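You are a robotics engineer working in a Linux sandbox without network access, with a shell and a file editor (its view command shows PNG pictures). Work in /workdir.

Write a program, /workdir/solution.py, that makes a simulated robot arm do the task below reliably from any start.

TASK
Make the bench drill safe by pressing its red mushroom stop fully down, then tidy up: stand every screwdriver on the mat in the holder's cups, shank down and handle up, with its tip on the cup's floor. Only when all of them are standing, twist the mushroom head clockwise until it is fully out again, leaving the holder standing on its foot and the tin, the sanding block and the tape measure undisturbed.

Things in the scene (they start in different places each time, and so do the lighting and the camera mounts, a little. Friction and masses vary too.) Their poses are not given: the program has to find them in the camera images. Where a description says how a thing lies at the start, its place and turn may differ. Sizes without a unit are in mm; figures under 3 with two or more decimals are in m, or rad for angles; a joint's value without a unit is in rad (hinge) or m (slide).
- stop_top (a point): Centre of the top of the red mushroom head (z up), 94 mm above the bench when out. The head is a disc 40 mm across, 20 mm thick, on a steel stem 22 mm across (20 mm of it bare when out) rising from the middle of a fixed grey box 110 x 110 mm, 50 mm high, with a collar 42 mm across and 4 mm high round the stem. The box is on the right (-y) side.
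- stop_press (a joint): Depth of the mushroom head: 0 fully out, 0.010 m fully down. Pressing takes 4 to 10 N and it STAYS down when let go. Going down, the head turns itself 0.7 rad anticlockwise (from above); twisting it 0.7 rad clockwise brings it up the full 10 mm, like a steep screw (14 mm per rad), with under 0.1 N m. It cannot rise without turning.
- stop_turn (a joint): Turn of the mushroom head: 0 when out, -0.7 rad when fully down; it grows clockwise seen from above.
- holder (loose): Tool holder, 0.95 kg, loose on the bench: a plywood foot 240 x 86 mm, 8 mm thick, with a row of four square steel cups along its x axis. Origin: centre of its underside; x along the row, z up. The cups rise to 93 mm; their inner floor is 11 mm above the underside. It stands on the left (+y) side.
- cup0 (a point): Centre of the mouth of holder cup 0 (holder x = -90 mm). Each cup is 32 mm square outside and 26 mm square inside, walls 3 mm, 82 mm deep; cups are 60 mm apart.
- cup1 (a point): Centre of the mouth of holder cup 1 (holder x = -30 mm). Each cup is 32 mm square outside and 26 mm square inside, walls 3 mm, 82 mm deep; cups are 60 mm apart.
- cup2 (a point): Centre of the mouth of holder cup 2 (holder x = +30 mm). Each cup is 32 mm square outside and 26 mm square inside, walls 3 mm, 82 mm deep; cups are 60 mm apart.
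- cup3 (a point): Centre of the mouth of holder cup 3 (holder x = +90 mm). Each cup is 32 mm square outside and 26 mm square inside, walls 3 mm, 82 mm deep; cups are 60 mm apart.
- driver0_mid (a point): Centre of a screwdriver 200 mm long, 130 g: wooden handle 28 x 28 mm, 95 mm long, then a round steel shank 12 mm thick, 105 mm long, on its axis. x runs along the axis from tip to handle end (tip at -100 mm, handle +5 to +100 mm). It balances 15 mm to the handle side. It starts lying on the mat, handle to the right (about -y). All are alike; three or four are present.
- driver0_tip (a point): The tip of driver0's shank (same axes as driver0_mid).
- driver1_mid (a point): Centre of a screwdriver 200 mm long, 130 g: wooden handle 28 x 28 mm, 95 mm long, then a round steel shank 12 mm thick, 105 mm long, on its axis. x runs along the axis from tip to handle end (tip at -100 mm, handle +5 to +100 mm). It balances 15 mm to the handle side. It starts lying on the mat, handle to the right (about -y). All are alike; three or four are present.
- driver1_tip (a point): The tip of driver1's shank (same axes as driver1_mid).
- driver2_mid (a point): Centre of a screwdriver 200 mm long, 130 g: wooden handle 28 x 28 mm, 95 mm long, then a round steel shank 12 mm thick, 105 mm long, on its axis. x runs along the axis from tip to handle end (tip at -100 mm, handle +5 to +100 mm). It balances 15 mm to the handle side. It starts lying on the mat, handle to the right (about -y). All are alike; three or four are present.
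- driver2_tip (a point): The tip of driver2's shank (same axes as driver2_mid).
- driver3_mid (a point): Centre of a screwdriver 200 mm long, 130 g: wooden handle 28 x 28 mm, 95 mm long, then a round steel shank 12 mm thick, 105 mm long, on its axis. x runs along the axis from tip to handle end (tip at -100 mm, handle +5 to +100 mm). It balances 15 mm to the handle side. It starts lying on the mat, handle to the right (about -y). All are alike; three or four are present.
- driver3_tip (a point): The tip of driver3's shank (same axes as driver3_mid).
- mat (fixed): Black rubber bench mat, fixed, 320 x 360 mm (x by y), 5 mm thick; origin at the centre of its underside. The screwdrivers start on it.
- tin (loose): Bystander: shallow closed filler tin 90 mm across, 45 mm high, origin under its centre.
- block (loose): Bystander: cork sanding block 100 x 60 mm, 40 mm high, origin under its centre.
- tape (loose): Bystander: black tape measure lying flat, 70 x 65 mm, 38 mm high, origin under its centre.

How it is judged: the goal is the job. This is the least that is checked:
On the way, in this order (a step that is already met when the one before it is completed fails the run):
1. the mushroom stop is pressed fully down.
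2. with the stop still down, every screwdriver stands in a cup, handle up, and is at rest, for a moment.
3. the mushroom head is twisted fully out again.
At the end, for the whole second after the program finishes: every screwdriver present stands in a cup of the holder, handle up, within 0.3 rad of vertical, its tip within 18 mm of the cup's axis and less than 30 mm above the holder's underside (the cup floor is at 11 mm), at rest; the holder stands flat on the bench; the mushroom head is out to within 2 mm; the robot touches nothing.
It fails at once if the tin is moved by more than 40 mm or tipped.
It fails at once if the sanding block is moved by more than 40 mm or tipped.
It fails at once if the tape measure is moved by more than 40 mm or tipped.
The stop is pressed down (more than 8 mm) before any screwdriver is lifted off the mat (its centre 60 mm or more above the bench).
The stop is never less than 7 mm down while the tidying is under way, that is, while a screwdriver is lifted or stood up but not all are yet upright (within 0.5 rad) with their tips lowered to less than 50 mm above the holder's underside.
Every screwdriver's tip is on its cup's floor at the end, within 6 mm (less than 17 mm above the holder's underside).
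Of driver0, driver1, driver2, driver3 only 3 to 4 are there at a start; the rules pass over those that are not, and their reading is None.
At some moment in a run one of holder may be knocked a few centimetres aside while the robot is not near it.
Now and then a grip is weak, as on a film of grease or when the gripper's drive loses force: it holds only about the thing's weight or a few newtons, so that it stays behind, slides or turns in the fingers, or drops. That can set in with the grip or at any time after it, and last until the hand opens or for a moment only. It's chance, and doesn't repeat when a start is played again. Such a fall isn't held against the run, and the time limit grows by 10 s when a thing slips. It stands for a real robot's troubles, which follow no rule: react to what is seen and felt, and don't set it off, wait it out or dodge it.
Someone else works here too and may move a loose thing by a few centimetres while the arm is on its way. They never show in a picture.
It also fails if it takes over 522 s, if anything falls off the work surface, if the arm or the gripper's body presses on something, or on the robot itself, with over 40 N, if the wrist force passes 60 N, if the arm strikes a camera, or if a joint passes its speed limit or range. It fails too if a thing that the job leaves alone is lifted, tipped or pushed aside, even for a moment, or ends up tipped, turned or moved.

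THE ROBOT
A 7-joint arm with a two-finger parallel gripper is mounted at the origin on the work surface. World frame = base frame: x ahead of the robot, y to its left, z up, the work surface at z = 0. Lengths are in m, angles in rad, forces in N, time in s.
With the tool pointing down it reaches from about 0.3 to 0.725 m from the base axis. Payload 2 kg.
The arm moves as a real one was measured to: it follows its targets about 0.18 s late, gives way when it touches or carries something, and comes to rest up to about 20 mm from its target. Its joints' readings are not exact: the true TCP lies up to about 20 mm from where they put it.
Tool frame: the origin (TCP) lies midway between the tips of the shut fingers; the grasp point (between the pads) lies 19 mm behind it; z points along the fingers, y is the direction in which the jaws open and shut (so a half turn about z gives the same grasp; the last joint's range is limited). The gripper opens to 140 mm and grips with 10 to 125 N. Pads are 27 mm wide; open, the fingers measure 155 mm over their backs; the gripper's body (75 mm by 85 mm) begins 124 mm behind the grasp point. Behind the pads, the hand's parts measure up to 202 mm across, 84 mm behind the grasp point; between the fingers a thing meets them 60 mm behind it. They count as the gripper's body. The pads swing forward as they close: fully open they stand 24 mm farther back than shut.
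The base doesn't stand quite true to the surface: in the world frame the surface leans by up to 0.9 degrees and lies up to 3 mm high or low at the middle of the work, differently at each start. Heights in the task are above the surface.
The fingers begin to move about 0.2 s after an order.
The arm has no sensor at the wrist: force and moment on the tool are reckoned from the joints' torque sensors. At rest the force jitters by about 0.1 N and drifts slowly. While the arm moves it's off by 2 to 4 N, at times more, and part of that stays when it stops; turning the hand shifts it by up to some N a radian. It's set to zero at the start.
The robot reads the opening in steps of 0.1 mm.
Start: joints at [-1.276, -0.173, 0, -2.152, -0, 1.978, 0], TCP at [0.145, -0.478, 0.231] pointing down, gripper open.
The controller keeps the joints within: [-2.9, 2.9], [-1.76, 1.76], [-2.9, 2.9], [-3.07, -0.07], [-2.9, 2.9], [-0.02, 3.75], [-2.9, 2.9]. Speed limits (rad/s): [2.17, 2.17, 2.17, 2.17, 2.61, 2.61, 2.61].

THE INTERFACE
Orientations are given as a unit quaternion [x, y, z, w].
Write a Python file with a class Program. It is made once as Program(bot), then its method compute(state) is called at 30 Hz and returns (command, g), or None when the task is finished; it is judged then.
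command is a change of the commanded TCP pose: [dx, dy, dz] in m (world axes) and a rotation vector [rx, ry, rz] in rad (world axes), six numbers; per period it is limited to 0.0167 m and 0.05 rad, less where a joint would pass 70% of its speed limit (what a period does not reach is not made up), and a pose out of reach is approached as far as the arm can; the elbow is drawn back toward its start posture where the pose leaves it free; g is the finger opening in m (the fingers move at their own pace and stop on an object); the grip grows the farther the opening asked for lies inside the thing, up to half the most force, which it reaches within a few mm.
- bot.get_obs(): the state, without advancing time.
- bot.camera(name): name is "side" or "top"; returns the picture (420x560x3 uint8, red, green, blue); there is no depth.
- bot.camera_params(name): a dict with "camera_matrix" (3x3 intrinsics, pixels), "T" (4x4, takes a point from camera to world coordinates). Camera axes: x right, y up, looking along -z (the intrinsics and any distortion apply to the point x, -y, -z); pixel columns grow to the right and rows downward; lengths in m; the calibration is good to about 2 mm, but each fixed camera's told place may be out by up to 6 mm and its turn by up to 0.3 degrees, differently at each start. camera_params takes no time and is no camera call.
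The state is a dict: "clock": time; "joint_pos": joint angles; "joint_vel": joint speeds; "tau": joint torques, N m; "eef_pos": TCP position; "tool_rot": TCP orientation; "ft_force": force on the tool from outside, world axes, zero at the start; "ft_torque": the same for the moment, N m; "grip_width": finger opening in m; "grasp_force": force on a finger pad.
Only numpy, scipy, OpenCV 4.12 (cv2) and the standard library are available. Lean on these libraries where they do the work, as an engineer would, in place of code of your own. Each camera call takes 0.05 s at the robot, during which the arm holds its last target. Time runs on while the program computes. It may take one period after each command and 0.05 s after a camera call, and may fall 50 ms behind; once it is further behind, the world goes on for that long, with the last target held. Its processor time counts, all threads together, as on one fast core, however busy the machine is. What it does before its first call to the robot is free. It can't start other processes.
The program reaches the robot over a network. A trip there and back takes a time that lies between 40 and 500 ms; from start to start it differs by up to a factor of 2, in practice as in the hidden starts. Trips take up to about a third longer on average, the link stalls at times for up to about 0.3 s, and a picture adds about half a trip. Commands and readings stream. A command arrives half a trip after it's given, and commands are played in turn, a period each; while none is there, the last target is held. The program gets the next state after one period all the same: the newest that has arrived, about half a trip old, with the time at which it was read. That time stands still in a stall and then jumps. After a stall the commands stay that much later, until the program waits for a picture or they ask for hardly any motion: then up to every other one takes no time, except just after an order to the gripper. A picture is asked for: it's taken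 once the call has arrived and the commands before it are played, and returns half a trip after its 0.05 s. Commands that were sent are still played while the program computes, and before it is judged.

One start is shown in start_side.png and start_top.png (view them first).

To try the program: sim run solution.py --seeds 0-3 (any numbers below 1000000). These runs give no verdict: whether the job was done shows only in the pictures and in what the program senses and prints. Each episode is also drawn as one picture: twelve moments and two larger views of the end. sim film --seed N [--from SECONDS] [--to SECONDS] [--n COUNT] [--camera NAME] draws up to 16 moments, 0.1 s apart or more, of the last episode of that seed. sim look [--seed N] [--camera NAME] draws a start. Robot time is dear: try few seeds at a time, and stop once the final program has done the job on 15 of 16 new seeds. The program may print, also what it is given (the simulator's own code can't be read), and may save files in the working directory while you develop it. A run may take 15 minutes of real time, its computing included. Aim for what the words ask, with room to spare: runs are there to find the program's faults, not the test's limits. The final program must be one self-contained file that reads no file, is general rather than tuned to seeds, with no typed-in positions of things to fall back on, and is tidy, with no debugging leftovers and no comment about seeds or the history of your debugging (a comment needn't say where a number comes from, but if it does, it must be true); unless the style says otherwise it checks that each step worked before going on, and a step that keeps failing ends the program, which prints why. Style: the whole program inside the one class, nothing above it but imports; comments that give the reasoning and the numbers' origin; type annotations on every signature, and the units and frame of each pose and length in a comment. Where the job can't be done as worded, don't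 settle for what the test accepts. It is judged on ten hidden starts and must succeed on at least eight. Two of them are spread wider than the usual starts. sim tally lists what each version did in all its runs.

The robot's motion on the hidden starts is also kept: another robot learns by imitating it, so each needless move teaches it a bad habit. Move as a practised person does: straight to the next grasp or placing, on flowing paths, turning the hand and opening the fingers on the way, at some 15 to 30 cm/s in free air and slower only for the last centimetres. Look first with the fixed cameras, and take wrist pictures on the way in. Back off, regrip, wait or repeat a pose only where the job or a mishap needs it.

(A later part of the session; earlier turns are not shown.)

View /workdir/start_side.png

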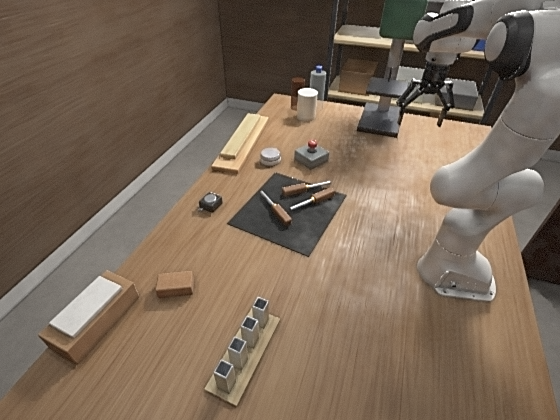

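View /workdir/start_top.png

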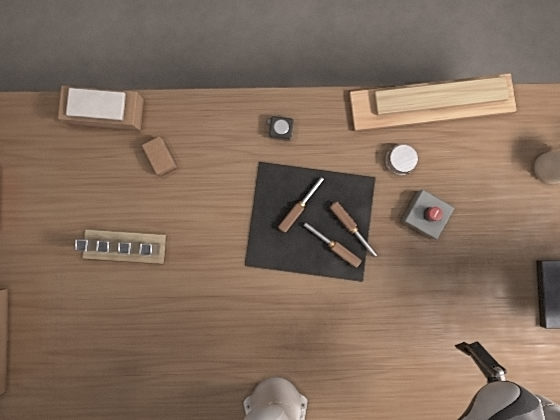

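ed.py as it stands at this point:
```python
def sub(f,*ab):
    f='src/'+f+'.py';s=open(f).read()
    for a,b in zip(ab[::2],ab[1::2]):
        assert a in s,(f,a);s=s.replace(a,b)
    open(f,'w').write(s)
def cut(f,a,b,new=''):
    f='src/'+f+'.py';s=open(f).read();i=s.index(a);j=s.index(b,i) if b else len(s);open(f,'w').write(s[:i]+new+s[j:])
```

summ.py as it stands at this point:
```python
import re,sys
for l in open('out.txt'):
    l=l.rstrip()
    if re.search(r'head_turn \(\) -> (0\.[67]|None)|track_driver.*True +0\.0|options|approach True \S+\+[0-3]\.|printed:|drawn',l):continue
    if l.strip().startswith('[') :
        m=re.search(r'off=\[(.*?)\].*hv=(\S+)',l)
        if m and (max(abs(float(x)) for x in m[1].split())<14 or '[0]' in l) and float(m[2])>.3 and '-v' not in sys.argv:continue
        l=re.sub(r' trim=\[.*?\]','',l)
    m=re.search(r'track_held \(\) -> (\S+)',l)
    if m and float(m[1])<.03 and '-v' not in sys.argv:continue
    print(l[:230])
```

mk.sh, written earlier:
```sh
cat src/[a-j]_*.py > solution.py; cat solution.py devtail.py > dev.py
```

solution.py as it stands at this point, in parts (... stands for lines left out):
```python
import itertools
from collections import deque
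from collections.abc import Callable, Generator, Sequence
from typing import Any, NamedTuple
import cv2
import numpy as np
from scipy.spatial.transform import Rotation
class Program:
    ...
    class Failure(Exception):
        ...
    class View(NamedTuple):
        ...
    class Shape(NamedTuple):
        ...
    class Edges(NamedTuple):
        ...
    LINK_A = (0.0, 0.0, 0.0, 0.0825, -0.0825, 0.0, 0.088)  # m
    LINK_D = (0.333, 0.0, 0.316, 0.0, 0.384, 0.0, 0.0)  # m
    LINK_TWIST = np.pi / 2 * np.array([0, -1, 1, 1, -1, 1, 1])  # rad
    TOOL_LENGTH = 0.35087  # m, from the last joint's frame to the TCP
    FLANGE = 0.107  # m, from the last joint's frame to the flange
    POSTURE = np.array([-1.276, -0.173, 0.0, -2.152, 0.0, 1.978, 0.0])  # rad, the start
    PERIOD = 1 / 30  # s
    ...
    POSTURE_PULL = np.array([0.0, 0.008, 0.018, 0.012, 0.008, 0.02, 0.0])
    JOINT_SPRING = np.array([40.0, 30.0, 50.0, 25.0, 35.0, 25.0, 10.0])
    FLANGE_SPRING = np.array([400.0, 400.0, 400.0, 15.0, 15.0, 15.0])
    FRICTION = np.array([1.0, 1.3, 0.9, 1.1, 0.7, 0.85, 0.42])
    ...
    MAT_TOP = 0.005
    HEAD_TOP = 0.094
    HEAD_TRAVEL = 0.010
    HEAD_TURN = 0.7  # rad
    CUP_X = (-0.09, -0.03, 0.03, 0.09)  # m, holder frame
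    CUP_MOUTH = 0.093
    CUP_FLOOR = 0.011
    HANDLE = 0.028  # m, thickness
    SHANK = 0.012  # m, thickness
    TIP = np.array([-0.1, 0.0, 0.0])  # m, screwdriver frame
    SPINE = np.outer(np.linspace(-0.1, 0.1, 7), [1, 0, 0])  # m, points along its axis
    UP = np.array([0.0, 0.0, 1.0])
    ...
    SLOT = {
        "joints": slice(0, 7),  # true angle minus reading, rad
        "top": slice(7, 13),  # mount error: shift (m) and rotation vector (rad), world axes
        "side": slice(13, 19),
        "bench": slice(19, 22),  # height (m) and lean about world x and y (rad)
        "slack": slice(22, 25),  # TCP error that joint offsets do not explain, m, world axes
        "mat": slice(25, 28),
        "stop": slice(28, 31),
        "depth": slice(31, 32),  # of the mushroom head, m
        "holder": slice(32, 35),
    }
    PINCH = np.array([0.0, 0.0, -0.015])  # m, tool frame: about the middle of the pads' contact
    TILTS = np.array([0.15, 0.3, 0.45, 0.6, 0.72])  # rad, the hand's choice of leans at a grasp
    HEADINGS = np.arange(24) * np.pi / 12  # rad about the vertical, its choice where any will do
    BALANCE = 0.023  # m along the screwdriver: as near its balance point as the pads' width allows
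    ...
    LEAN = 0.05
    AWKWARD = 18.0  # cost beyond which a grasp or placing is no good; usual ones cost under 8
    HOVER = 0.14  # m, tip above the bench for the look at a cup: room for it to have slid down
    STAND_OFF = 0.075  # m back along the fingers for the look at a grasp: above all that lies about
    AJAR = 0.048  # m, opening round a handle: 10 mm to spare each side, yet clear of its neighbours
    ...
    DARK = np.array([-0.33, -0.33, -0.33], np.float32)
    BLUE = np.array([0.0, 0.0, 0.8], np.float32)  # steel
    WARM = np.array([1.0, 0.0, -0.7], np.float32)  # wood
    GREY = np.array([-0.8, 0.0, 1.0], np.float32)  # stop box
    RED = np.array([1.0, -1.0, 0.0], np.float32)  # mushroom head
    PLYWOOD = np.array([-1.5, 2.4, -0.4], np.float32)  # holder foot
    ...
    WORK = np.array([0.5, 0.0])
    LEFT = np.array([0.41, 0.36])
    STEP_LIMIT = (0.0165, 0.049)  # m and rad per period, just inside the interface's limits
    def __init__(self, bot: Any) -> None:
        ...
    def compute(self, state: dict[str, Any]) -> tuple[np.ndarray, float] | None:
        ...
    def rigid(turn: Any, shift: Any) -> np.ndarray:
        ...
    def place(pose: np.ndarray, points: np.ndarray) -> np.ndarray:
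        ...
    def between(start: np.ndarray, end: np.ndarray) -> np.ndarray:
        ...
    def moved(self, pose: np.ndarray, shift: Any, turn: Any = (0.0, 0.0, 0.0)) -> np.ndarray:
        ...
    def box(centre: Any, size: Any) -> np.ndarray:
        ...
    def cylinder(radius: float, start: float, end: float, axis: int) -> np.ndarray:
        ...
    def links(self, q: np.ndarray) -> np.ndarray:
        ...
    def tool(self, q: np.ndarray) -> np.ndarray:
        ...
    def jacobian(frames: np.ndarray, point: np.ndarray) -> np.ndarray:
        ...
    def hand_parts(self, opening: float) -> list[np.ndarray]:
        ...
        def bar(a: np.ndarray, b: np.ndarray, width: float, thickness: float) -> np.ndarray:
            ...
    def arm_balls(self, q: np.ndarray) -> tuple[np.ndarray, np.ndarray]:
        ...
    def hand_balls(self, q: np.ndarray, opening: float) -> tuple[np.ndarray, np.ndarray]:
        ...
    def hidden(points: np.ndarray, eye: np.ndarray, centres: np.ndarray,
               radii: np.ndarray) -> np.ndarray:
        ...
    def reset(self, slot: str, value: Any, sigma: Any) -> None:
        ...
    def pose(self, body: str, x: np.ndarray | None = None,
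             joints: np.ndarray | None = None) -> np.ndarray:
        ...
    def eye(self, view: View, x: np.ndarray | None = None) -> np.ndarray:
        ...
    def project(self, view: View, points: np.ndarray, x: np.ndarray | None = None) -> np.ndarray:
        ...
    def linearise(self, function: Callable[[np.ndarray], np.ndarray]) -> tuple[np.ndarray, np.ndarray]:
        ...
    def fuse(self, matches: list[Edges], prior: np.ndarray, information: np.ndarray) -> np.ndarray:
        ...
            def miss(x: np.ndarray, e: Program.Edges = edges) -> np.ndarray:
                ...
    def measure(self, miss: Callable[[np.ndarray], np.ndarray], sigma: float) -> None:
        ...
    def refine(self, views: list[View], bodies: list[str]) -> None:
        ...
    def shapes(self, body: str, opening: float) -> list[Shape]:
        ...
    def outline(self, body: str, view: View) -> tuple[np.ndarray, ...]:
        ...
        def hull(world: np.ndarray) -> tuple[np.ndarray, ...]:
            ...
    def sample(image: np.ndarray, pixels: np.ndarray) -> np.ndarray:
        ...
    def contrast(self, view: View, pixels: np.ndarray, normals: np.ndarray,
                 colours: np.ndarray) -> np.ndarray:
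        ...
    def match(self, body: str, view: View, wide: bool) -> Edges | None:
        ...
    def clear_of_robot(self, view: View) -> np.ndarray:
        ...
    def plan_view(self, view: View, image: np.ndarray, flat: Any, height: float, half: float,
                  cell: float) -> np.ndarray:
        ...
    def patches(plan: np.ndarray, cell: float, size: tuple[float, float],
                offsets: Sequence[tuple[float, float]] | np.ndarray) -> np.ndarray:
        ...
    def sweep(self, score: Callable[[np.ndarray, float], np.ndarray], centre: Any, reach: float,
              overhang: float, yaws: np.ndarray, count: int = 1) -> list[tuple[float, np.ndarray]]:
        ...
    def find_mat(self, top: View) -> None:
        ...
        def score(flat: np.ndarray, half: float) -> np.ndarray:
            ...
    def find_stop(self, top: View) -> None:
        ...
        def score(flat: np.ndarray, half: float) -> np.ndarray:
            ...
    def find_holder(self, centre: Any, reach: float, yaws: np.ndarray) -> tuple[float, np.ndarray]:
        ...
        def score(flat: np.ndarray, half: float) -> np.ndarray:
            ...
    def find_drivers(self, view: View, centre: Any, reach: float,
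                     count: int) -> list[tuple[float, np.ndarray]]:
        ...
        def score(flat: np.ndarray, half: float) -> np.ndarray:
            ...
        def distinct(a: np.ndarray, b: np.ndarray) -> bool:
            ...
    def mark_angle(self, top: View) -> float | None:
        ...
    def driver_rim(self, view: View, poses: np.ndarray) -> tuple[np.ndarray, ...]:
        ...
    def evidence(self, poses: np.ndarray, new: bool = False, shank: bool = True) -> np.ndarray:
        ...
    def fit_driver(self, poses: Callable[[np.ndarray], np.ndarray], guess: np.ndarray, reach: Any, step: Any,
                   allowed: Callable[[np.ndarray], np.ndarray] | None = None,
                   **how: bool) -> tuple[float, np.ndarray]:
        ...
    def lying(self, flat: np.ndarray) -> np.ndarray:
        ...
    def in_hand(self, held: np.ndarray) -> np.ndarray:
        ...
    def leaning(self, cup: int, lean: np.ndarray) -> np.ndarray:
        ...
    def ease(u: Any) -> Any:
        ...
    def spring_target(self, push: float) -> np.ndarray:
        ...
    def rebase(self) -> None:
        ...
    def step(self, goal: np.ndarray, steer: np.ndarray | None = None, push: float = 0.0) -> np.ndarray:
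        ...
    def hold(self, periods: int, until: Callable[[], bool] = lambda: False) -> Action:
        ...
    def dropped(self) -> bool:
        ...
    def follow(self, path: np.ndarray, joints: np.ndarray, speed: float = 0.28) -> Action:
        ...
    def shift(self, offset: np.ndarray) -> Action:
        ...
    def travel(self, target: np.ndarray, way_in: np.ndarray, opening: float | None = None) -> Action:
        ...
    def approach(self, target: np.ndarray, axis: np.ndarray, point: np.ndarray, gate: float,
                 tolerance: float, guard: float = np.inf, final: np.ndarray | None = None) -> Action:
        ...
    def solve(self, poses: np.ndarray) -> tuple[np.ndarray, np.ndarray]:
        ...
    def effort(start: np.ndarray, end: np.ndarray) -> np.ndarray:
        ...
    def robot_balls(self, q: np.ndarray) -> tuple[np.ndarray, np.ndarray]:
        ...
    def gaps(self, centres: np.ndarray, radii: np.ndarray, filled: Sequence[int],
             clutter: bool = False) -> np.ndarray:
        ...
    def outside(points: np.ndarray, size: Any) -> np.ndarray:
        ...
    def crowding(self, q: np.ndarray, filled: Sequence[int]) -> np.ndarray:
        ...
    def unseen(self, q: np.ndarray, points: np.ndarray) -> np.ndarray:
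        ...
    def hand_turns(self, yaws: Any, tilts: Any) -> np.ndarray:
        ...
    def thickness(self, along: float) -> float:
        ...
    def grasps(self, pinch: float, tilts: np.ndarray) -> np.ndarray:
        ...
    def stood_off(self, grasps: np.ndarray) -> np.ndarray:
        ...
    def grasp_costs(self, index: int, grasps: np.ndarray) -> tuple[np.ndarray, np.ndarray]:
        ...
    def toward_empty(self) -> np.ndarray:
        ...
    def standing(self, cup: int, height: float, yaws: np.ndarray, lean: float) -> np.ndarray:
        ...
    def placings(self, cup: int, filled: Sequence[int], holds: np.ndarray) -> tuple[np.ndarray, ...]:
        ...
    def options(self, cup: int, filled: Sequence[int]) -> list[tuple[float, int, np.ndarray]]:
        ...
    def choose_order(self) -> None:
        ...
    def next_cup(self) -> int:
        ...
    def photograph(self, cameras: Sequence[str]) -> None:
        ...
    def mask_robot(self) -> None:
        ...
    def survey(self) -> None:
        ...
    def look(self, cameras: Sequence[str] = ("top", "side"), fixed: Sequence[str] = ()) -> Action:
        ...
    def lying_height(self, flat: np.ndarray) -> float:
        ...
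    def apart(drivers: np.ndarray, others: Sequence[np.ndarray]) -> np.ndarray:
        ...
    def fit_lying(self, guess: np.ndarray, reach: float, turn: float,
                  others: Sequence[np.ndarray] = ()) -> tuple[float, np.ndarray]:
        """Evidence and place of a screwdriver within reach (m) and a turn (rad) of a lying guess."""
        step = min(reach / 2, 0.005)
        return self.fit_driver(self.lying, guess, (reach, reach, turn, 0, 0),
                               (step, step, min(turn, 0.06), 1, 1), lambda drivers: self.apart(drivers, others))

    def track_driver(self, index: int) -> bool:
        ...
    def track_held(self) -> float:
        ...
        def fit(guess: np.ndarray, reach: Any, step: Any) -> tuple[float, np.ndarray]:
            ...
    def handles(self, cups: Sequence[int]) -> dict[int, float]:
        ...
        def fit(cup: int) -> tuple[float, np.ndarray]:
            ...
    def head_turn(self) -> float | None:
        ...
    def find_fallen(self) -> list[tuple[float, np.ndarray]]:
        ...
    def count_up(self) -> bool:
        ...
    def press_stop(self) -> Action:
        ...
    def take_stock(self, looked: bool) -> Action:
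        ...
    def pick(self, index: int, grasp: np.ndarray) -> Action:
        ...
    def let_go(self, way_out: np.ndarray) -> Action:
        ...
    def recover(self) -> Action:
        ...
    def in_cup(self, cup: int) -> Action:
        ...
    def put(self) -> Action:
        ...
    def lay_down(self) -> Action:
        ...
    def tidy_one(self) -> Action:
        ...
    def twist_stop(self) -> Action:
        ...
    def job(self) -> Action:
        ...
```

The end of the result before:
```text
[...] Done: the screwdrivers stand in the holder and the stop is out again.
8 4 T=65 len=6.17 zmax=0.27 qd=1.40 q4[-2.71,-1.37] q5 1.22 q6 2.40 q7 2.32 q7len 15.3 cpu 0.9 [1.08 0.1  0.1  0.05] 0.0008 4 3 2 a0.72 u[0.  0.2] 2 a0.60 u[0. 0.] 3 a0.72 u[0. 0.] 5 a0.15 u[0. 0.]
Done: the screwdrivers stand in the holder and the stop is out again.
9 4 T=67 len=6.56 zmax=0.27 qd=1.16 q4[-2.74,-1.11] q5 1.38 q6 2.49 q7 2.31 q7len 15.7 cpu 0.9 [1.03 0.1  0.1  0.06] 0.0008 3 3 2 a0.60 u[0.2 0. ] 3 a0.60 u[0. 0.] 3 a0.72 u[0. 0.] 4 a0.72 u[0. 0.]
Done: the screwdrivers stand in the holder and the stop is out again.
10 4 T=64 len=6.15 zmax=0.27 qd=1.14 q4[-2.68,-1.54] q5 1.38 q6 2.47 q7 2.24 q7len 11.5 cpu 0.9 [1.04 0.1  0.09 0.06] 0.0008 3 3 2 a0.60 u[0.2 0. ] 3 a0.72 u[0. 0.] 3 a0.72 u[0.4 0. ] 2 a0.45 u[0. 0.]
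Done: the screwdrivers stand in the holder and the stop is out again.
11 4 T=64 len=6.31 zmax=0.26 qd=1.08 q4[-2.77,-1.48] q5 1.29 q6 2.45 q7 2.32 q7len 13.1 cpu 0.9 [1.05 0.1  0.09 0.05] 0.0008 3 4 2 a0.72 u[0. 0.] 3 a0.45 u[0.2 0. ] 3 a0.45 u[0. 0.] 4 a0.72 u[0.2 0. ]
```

```bash
cd /workdir && python3 - <<'E'
from ed import *
sub('i_look','''(step, step, min(turn, 0.06), 1, 1), lambda''','''(step, step, min(turn, 0.06), 1, 1),
                               lambda''')
E
cat > droptail.py <<'E'

_Dev=Program
class Program(_Dev):
    ngr=0;was=False;fire=0;done=()
    def compute(s,st):
        r=super().compute(st)
        if r is None:return r
        if s.held is not None and not s.was:
            s.ngr+=1;s.p0=s.goal[:2,3].copy();s.fr=np.random.default_rng(int(abs(s.x[32])*1e6)).uniform(.4,.9)
        s.was=s.held is not None
        if s.was and s.ngr in (2,4) and s.ngr not in s.done:
            cup=s.place(s.pose('holder'),np.array([s.CUP_X[s.next_cup()],0,0]))[:2]
            if np.linalg.norm(s.goal[:2,3]-s.p0)>s.fr*np.linalg.norm(cup-s.p0):
                s.done+=(s.ngr,);s.fire=9;print('FORCED',st['clock'],s.fr,s.goal[:3,3])
        if s.fire:
            s.fire-=1;return r[0],0.033
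        return r
E
sh mk.sh; cat dev.py droptail.py > drop.py; sim run drop.py --seeds 9-12 > out.txt; python3 summ.py; tail -5 out.txt
```

```text
seed 9: ran (6.85 s, 0.88 s of it while the program computed)
  peaks (forces smoothed over 0.04 s; joint_speed as a share of its limit): {'wrist_N': 1.37, 'joint_speed': 0.36}
    dump run_1799222112.924
    Traceback (most recent call last):
      File "/workdir/drop.py", line 1634, in compute
        try: r=super().compute(st)
               ~~~~~~~~~~~~~~~^^^^
      File "/workdir/drop.py", line 164, in compute
        return next(self.script), self.grip
               ~~~~^^^^^^^^^^^^^
      File "/workdir/drop.py", line 1604, in job
        yield from self.press_stop()
      File "/workdir/drop.py", line 1365, in press_stop
        yield from self.approach(touch, self.UP, edges[best], gate=0.008, tolerance=0.005)
                   ~~~~~~~~~~~~~^^^^^^^^^^^^^^^^^^^^^^^^^^^^^^^^^^^^^^^^^^^^^^^^^^^^^^^^^^
    TypeError: _app() got an unexpected keyword argument 'gate'
seed 10: ran (7.28 s, 0.93 s of it while the program computed)
  peaks (forces smoothed over 0.04 s; joint_speed as a share of its limit): {'wrist_N': 1.22, 'joint_speed': 0.41}
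    dump run_1799222112.962
    Traceback (most recent call last):
      File "/workdir/drop.py", line 1634, in compute
        try: r=super().compute(st)
               ~~~~~~~~~~~~~~~^^^^
      File "/workdir/drop.py", line 164, in compute
        return next(self.script), self.grip
               ~~~~^^^^^^^^^^^^^
      File "/workdir/drop.py", line 1604, in job
        yield from self.press_stop()
      File "/workdir/drop.py", line 1365, in press_stop
        yield from self.approach(touch, self.UP, edges[best], gate=0.008, tolerance=0.005)
                   ~~~~~~~~~~~~~^^^^^^^^^^^^^^^^^^^^^^^^^^^^^^^^^^^^^^^^^^^^^^^^^^^^^^^^^^
    TypeError: _app() got an unexpected keyword argument 'gate'
seed 11: ran (7.09 s, 0.89 s of it while the program computed)
  peaks (forces smoothed over 0.04 s; joint_speed as a share of its limit): {'wrist_N': 1.59, 'joint_speed': 0.4}
    dump run_1799222112.923
    Traceback (most recent call last):
      File "/workdir/drop.py", line 1634, in compute
        try: r=super().compute(st)
               ~~~~~~~~~~~~~~~^^^^
      File "/workdir/drop.py", line 164, in compute
        return next(self.script), self.grip
               ~~~~^^^^^^^^^^^^^
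      File "/workdir/drop.py", line 1604, in job
        yield from self.press_stop()
      File "/workdir/drop.py", line 1365, in press_stop
        yield from self.approach(touch, self.UP, edges[best], gate=0.008, tolerance=0.005)
                   ~~~~~~~~~~~~~^^^^^^^^^^^^^^^^^^^^^^^^^^^^^^^^^^^^^^^^^^^^^^^^^^^^^^^^^^
    TypeError: _app() got an unexpected keyword argument 'gate'
seed 12: ran (7.49 s, 0.88 s of it while the program computed)
  peaks (forces smoothed over 0.04 s; joint_speed as a share of its limit): {'wrist_N': 1.5, 'joint_speed': 0.37}
    dump run_1799222112.934
    Traceback (most recent call last):
      File "/workdir/drop.py", line 1634, in compute
        try: r=super().compute(st)
               ~~~~~~~~~~~~~~~^^^^
      File "/workdir/drop.py", line 164, in compute
        return next(self.script), self.grip
               ~~~~^^^^^^^^^^^^^
      File "/workdir/drop.py", line 1604, in job
        yield from self.press_stop()
      File "/workdir/drop.py", line 1365, in press_stop
        yield from self.approach(touch, self.UP, edges[best], gate=0.008, tolerance=0.005)
                   ~~~~~~~~~~~~~^^^^^^^^^^^^^^^^^^^^^^^^^^^^^^^^^^^^^^^^^^^^^^^^^^^^^^^^^^
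    TypeError: _app() got an unexpected keyword argument 'gate'
4 run
seed 9 drawn, picture: /workdir/pics/film_30_9.png
seed 10 drawn, picture: /workdir/pics/film_30_10.png
seed 11 drawn, picture: /workdir/pics/film_30_11.png
seed 12 drawn, picture: /workdir/pics/film_30_12.png
4 run
```

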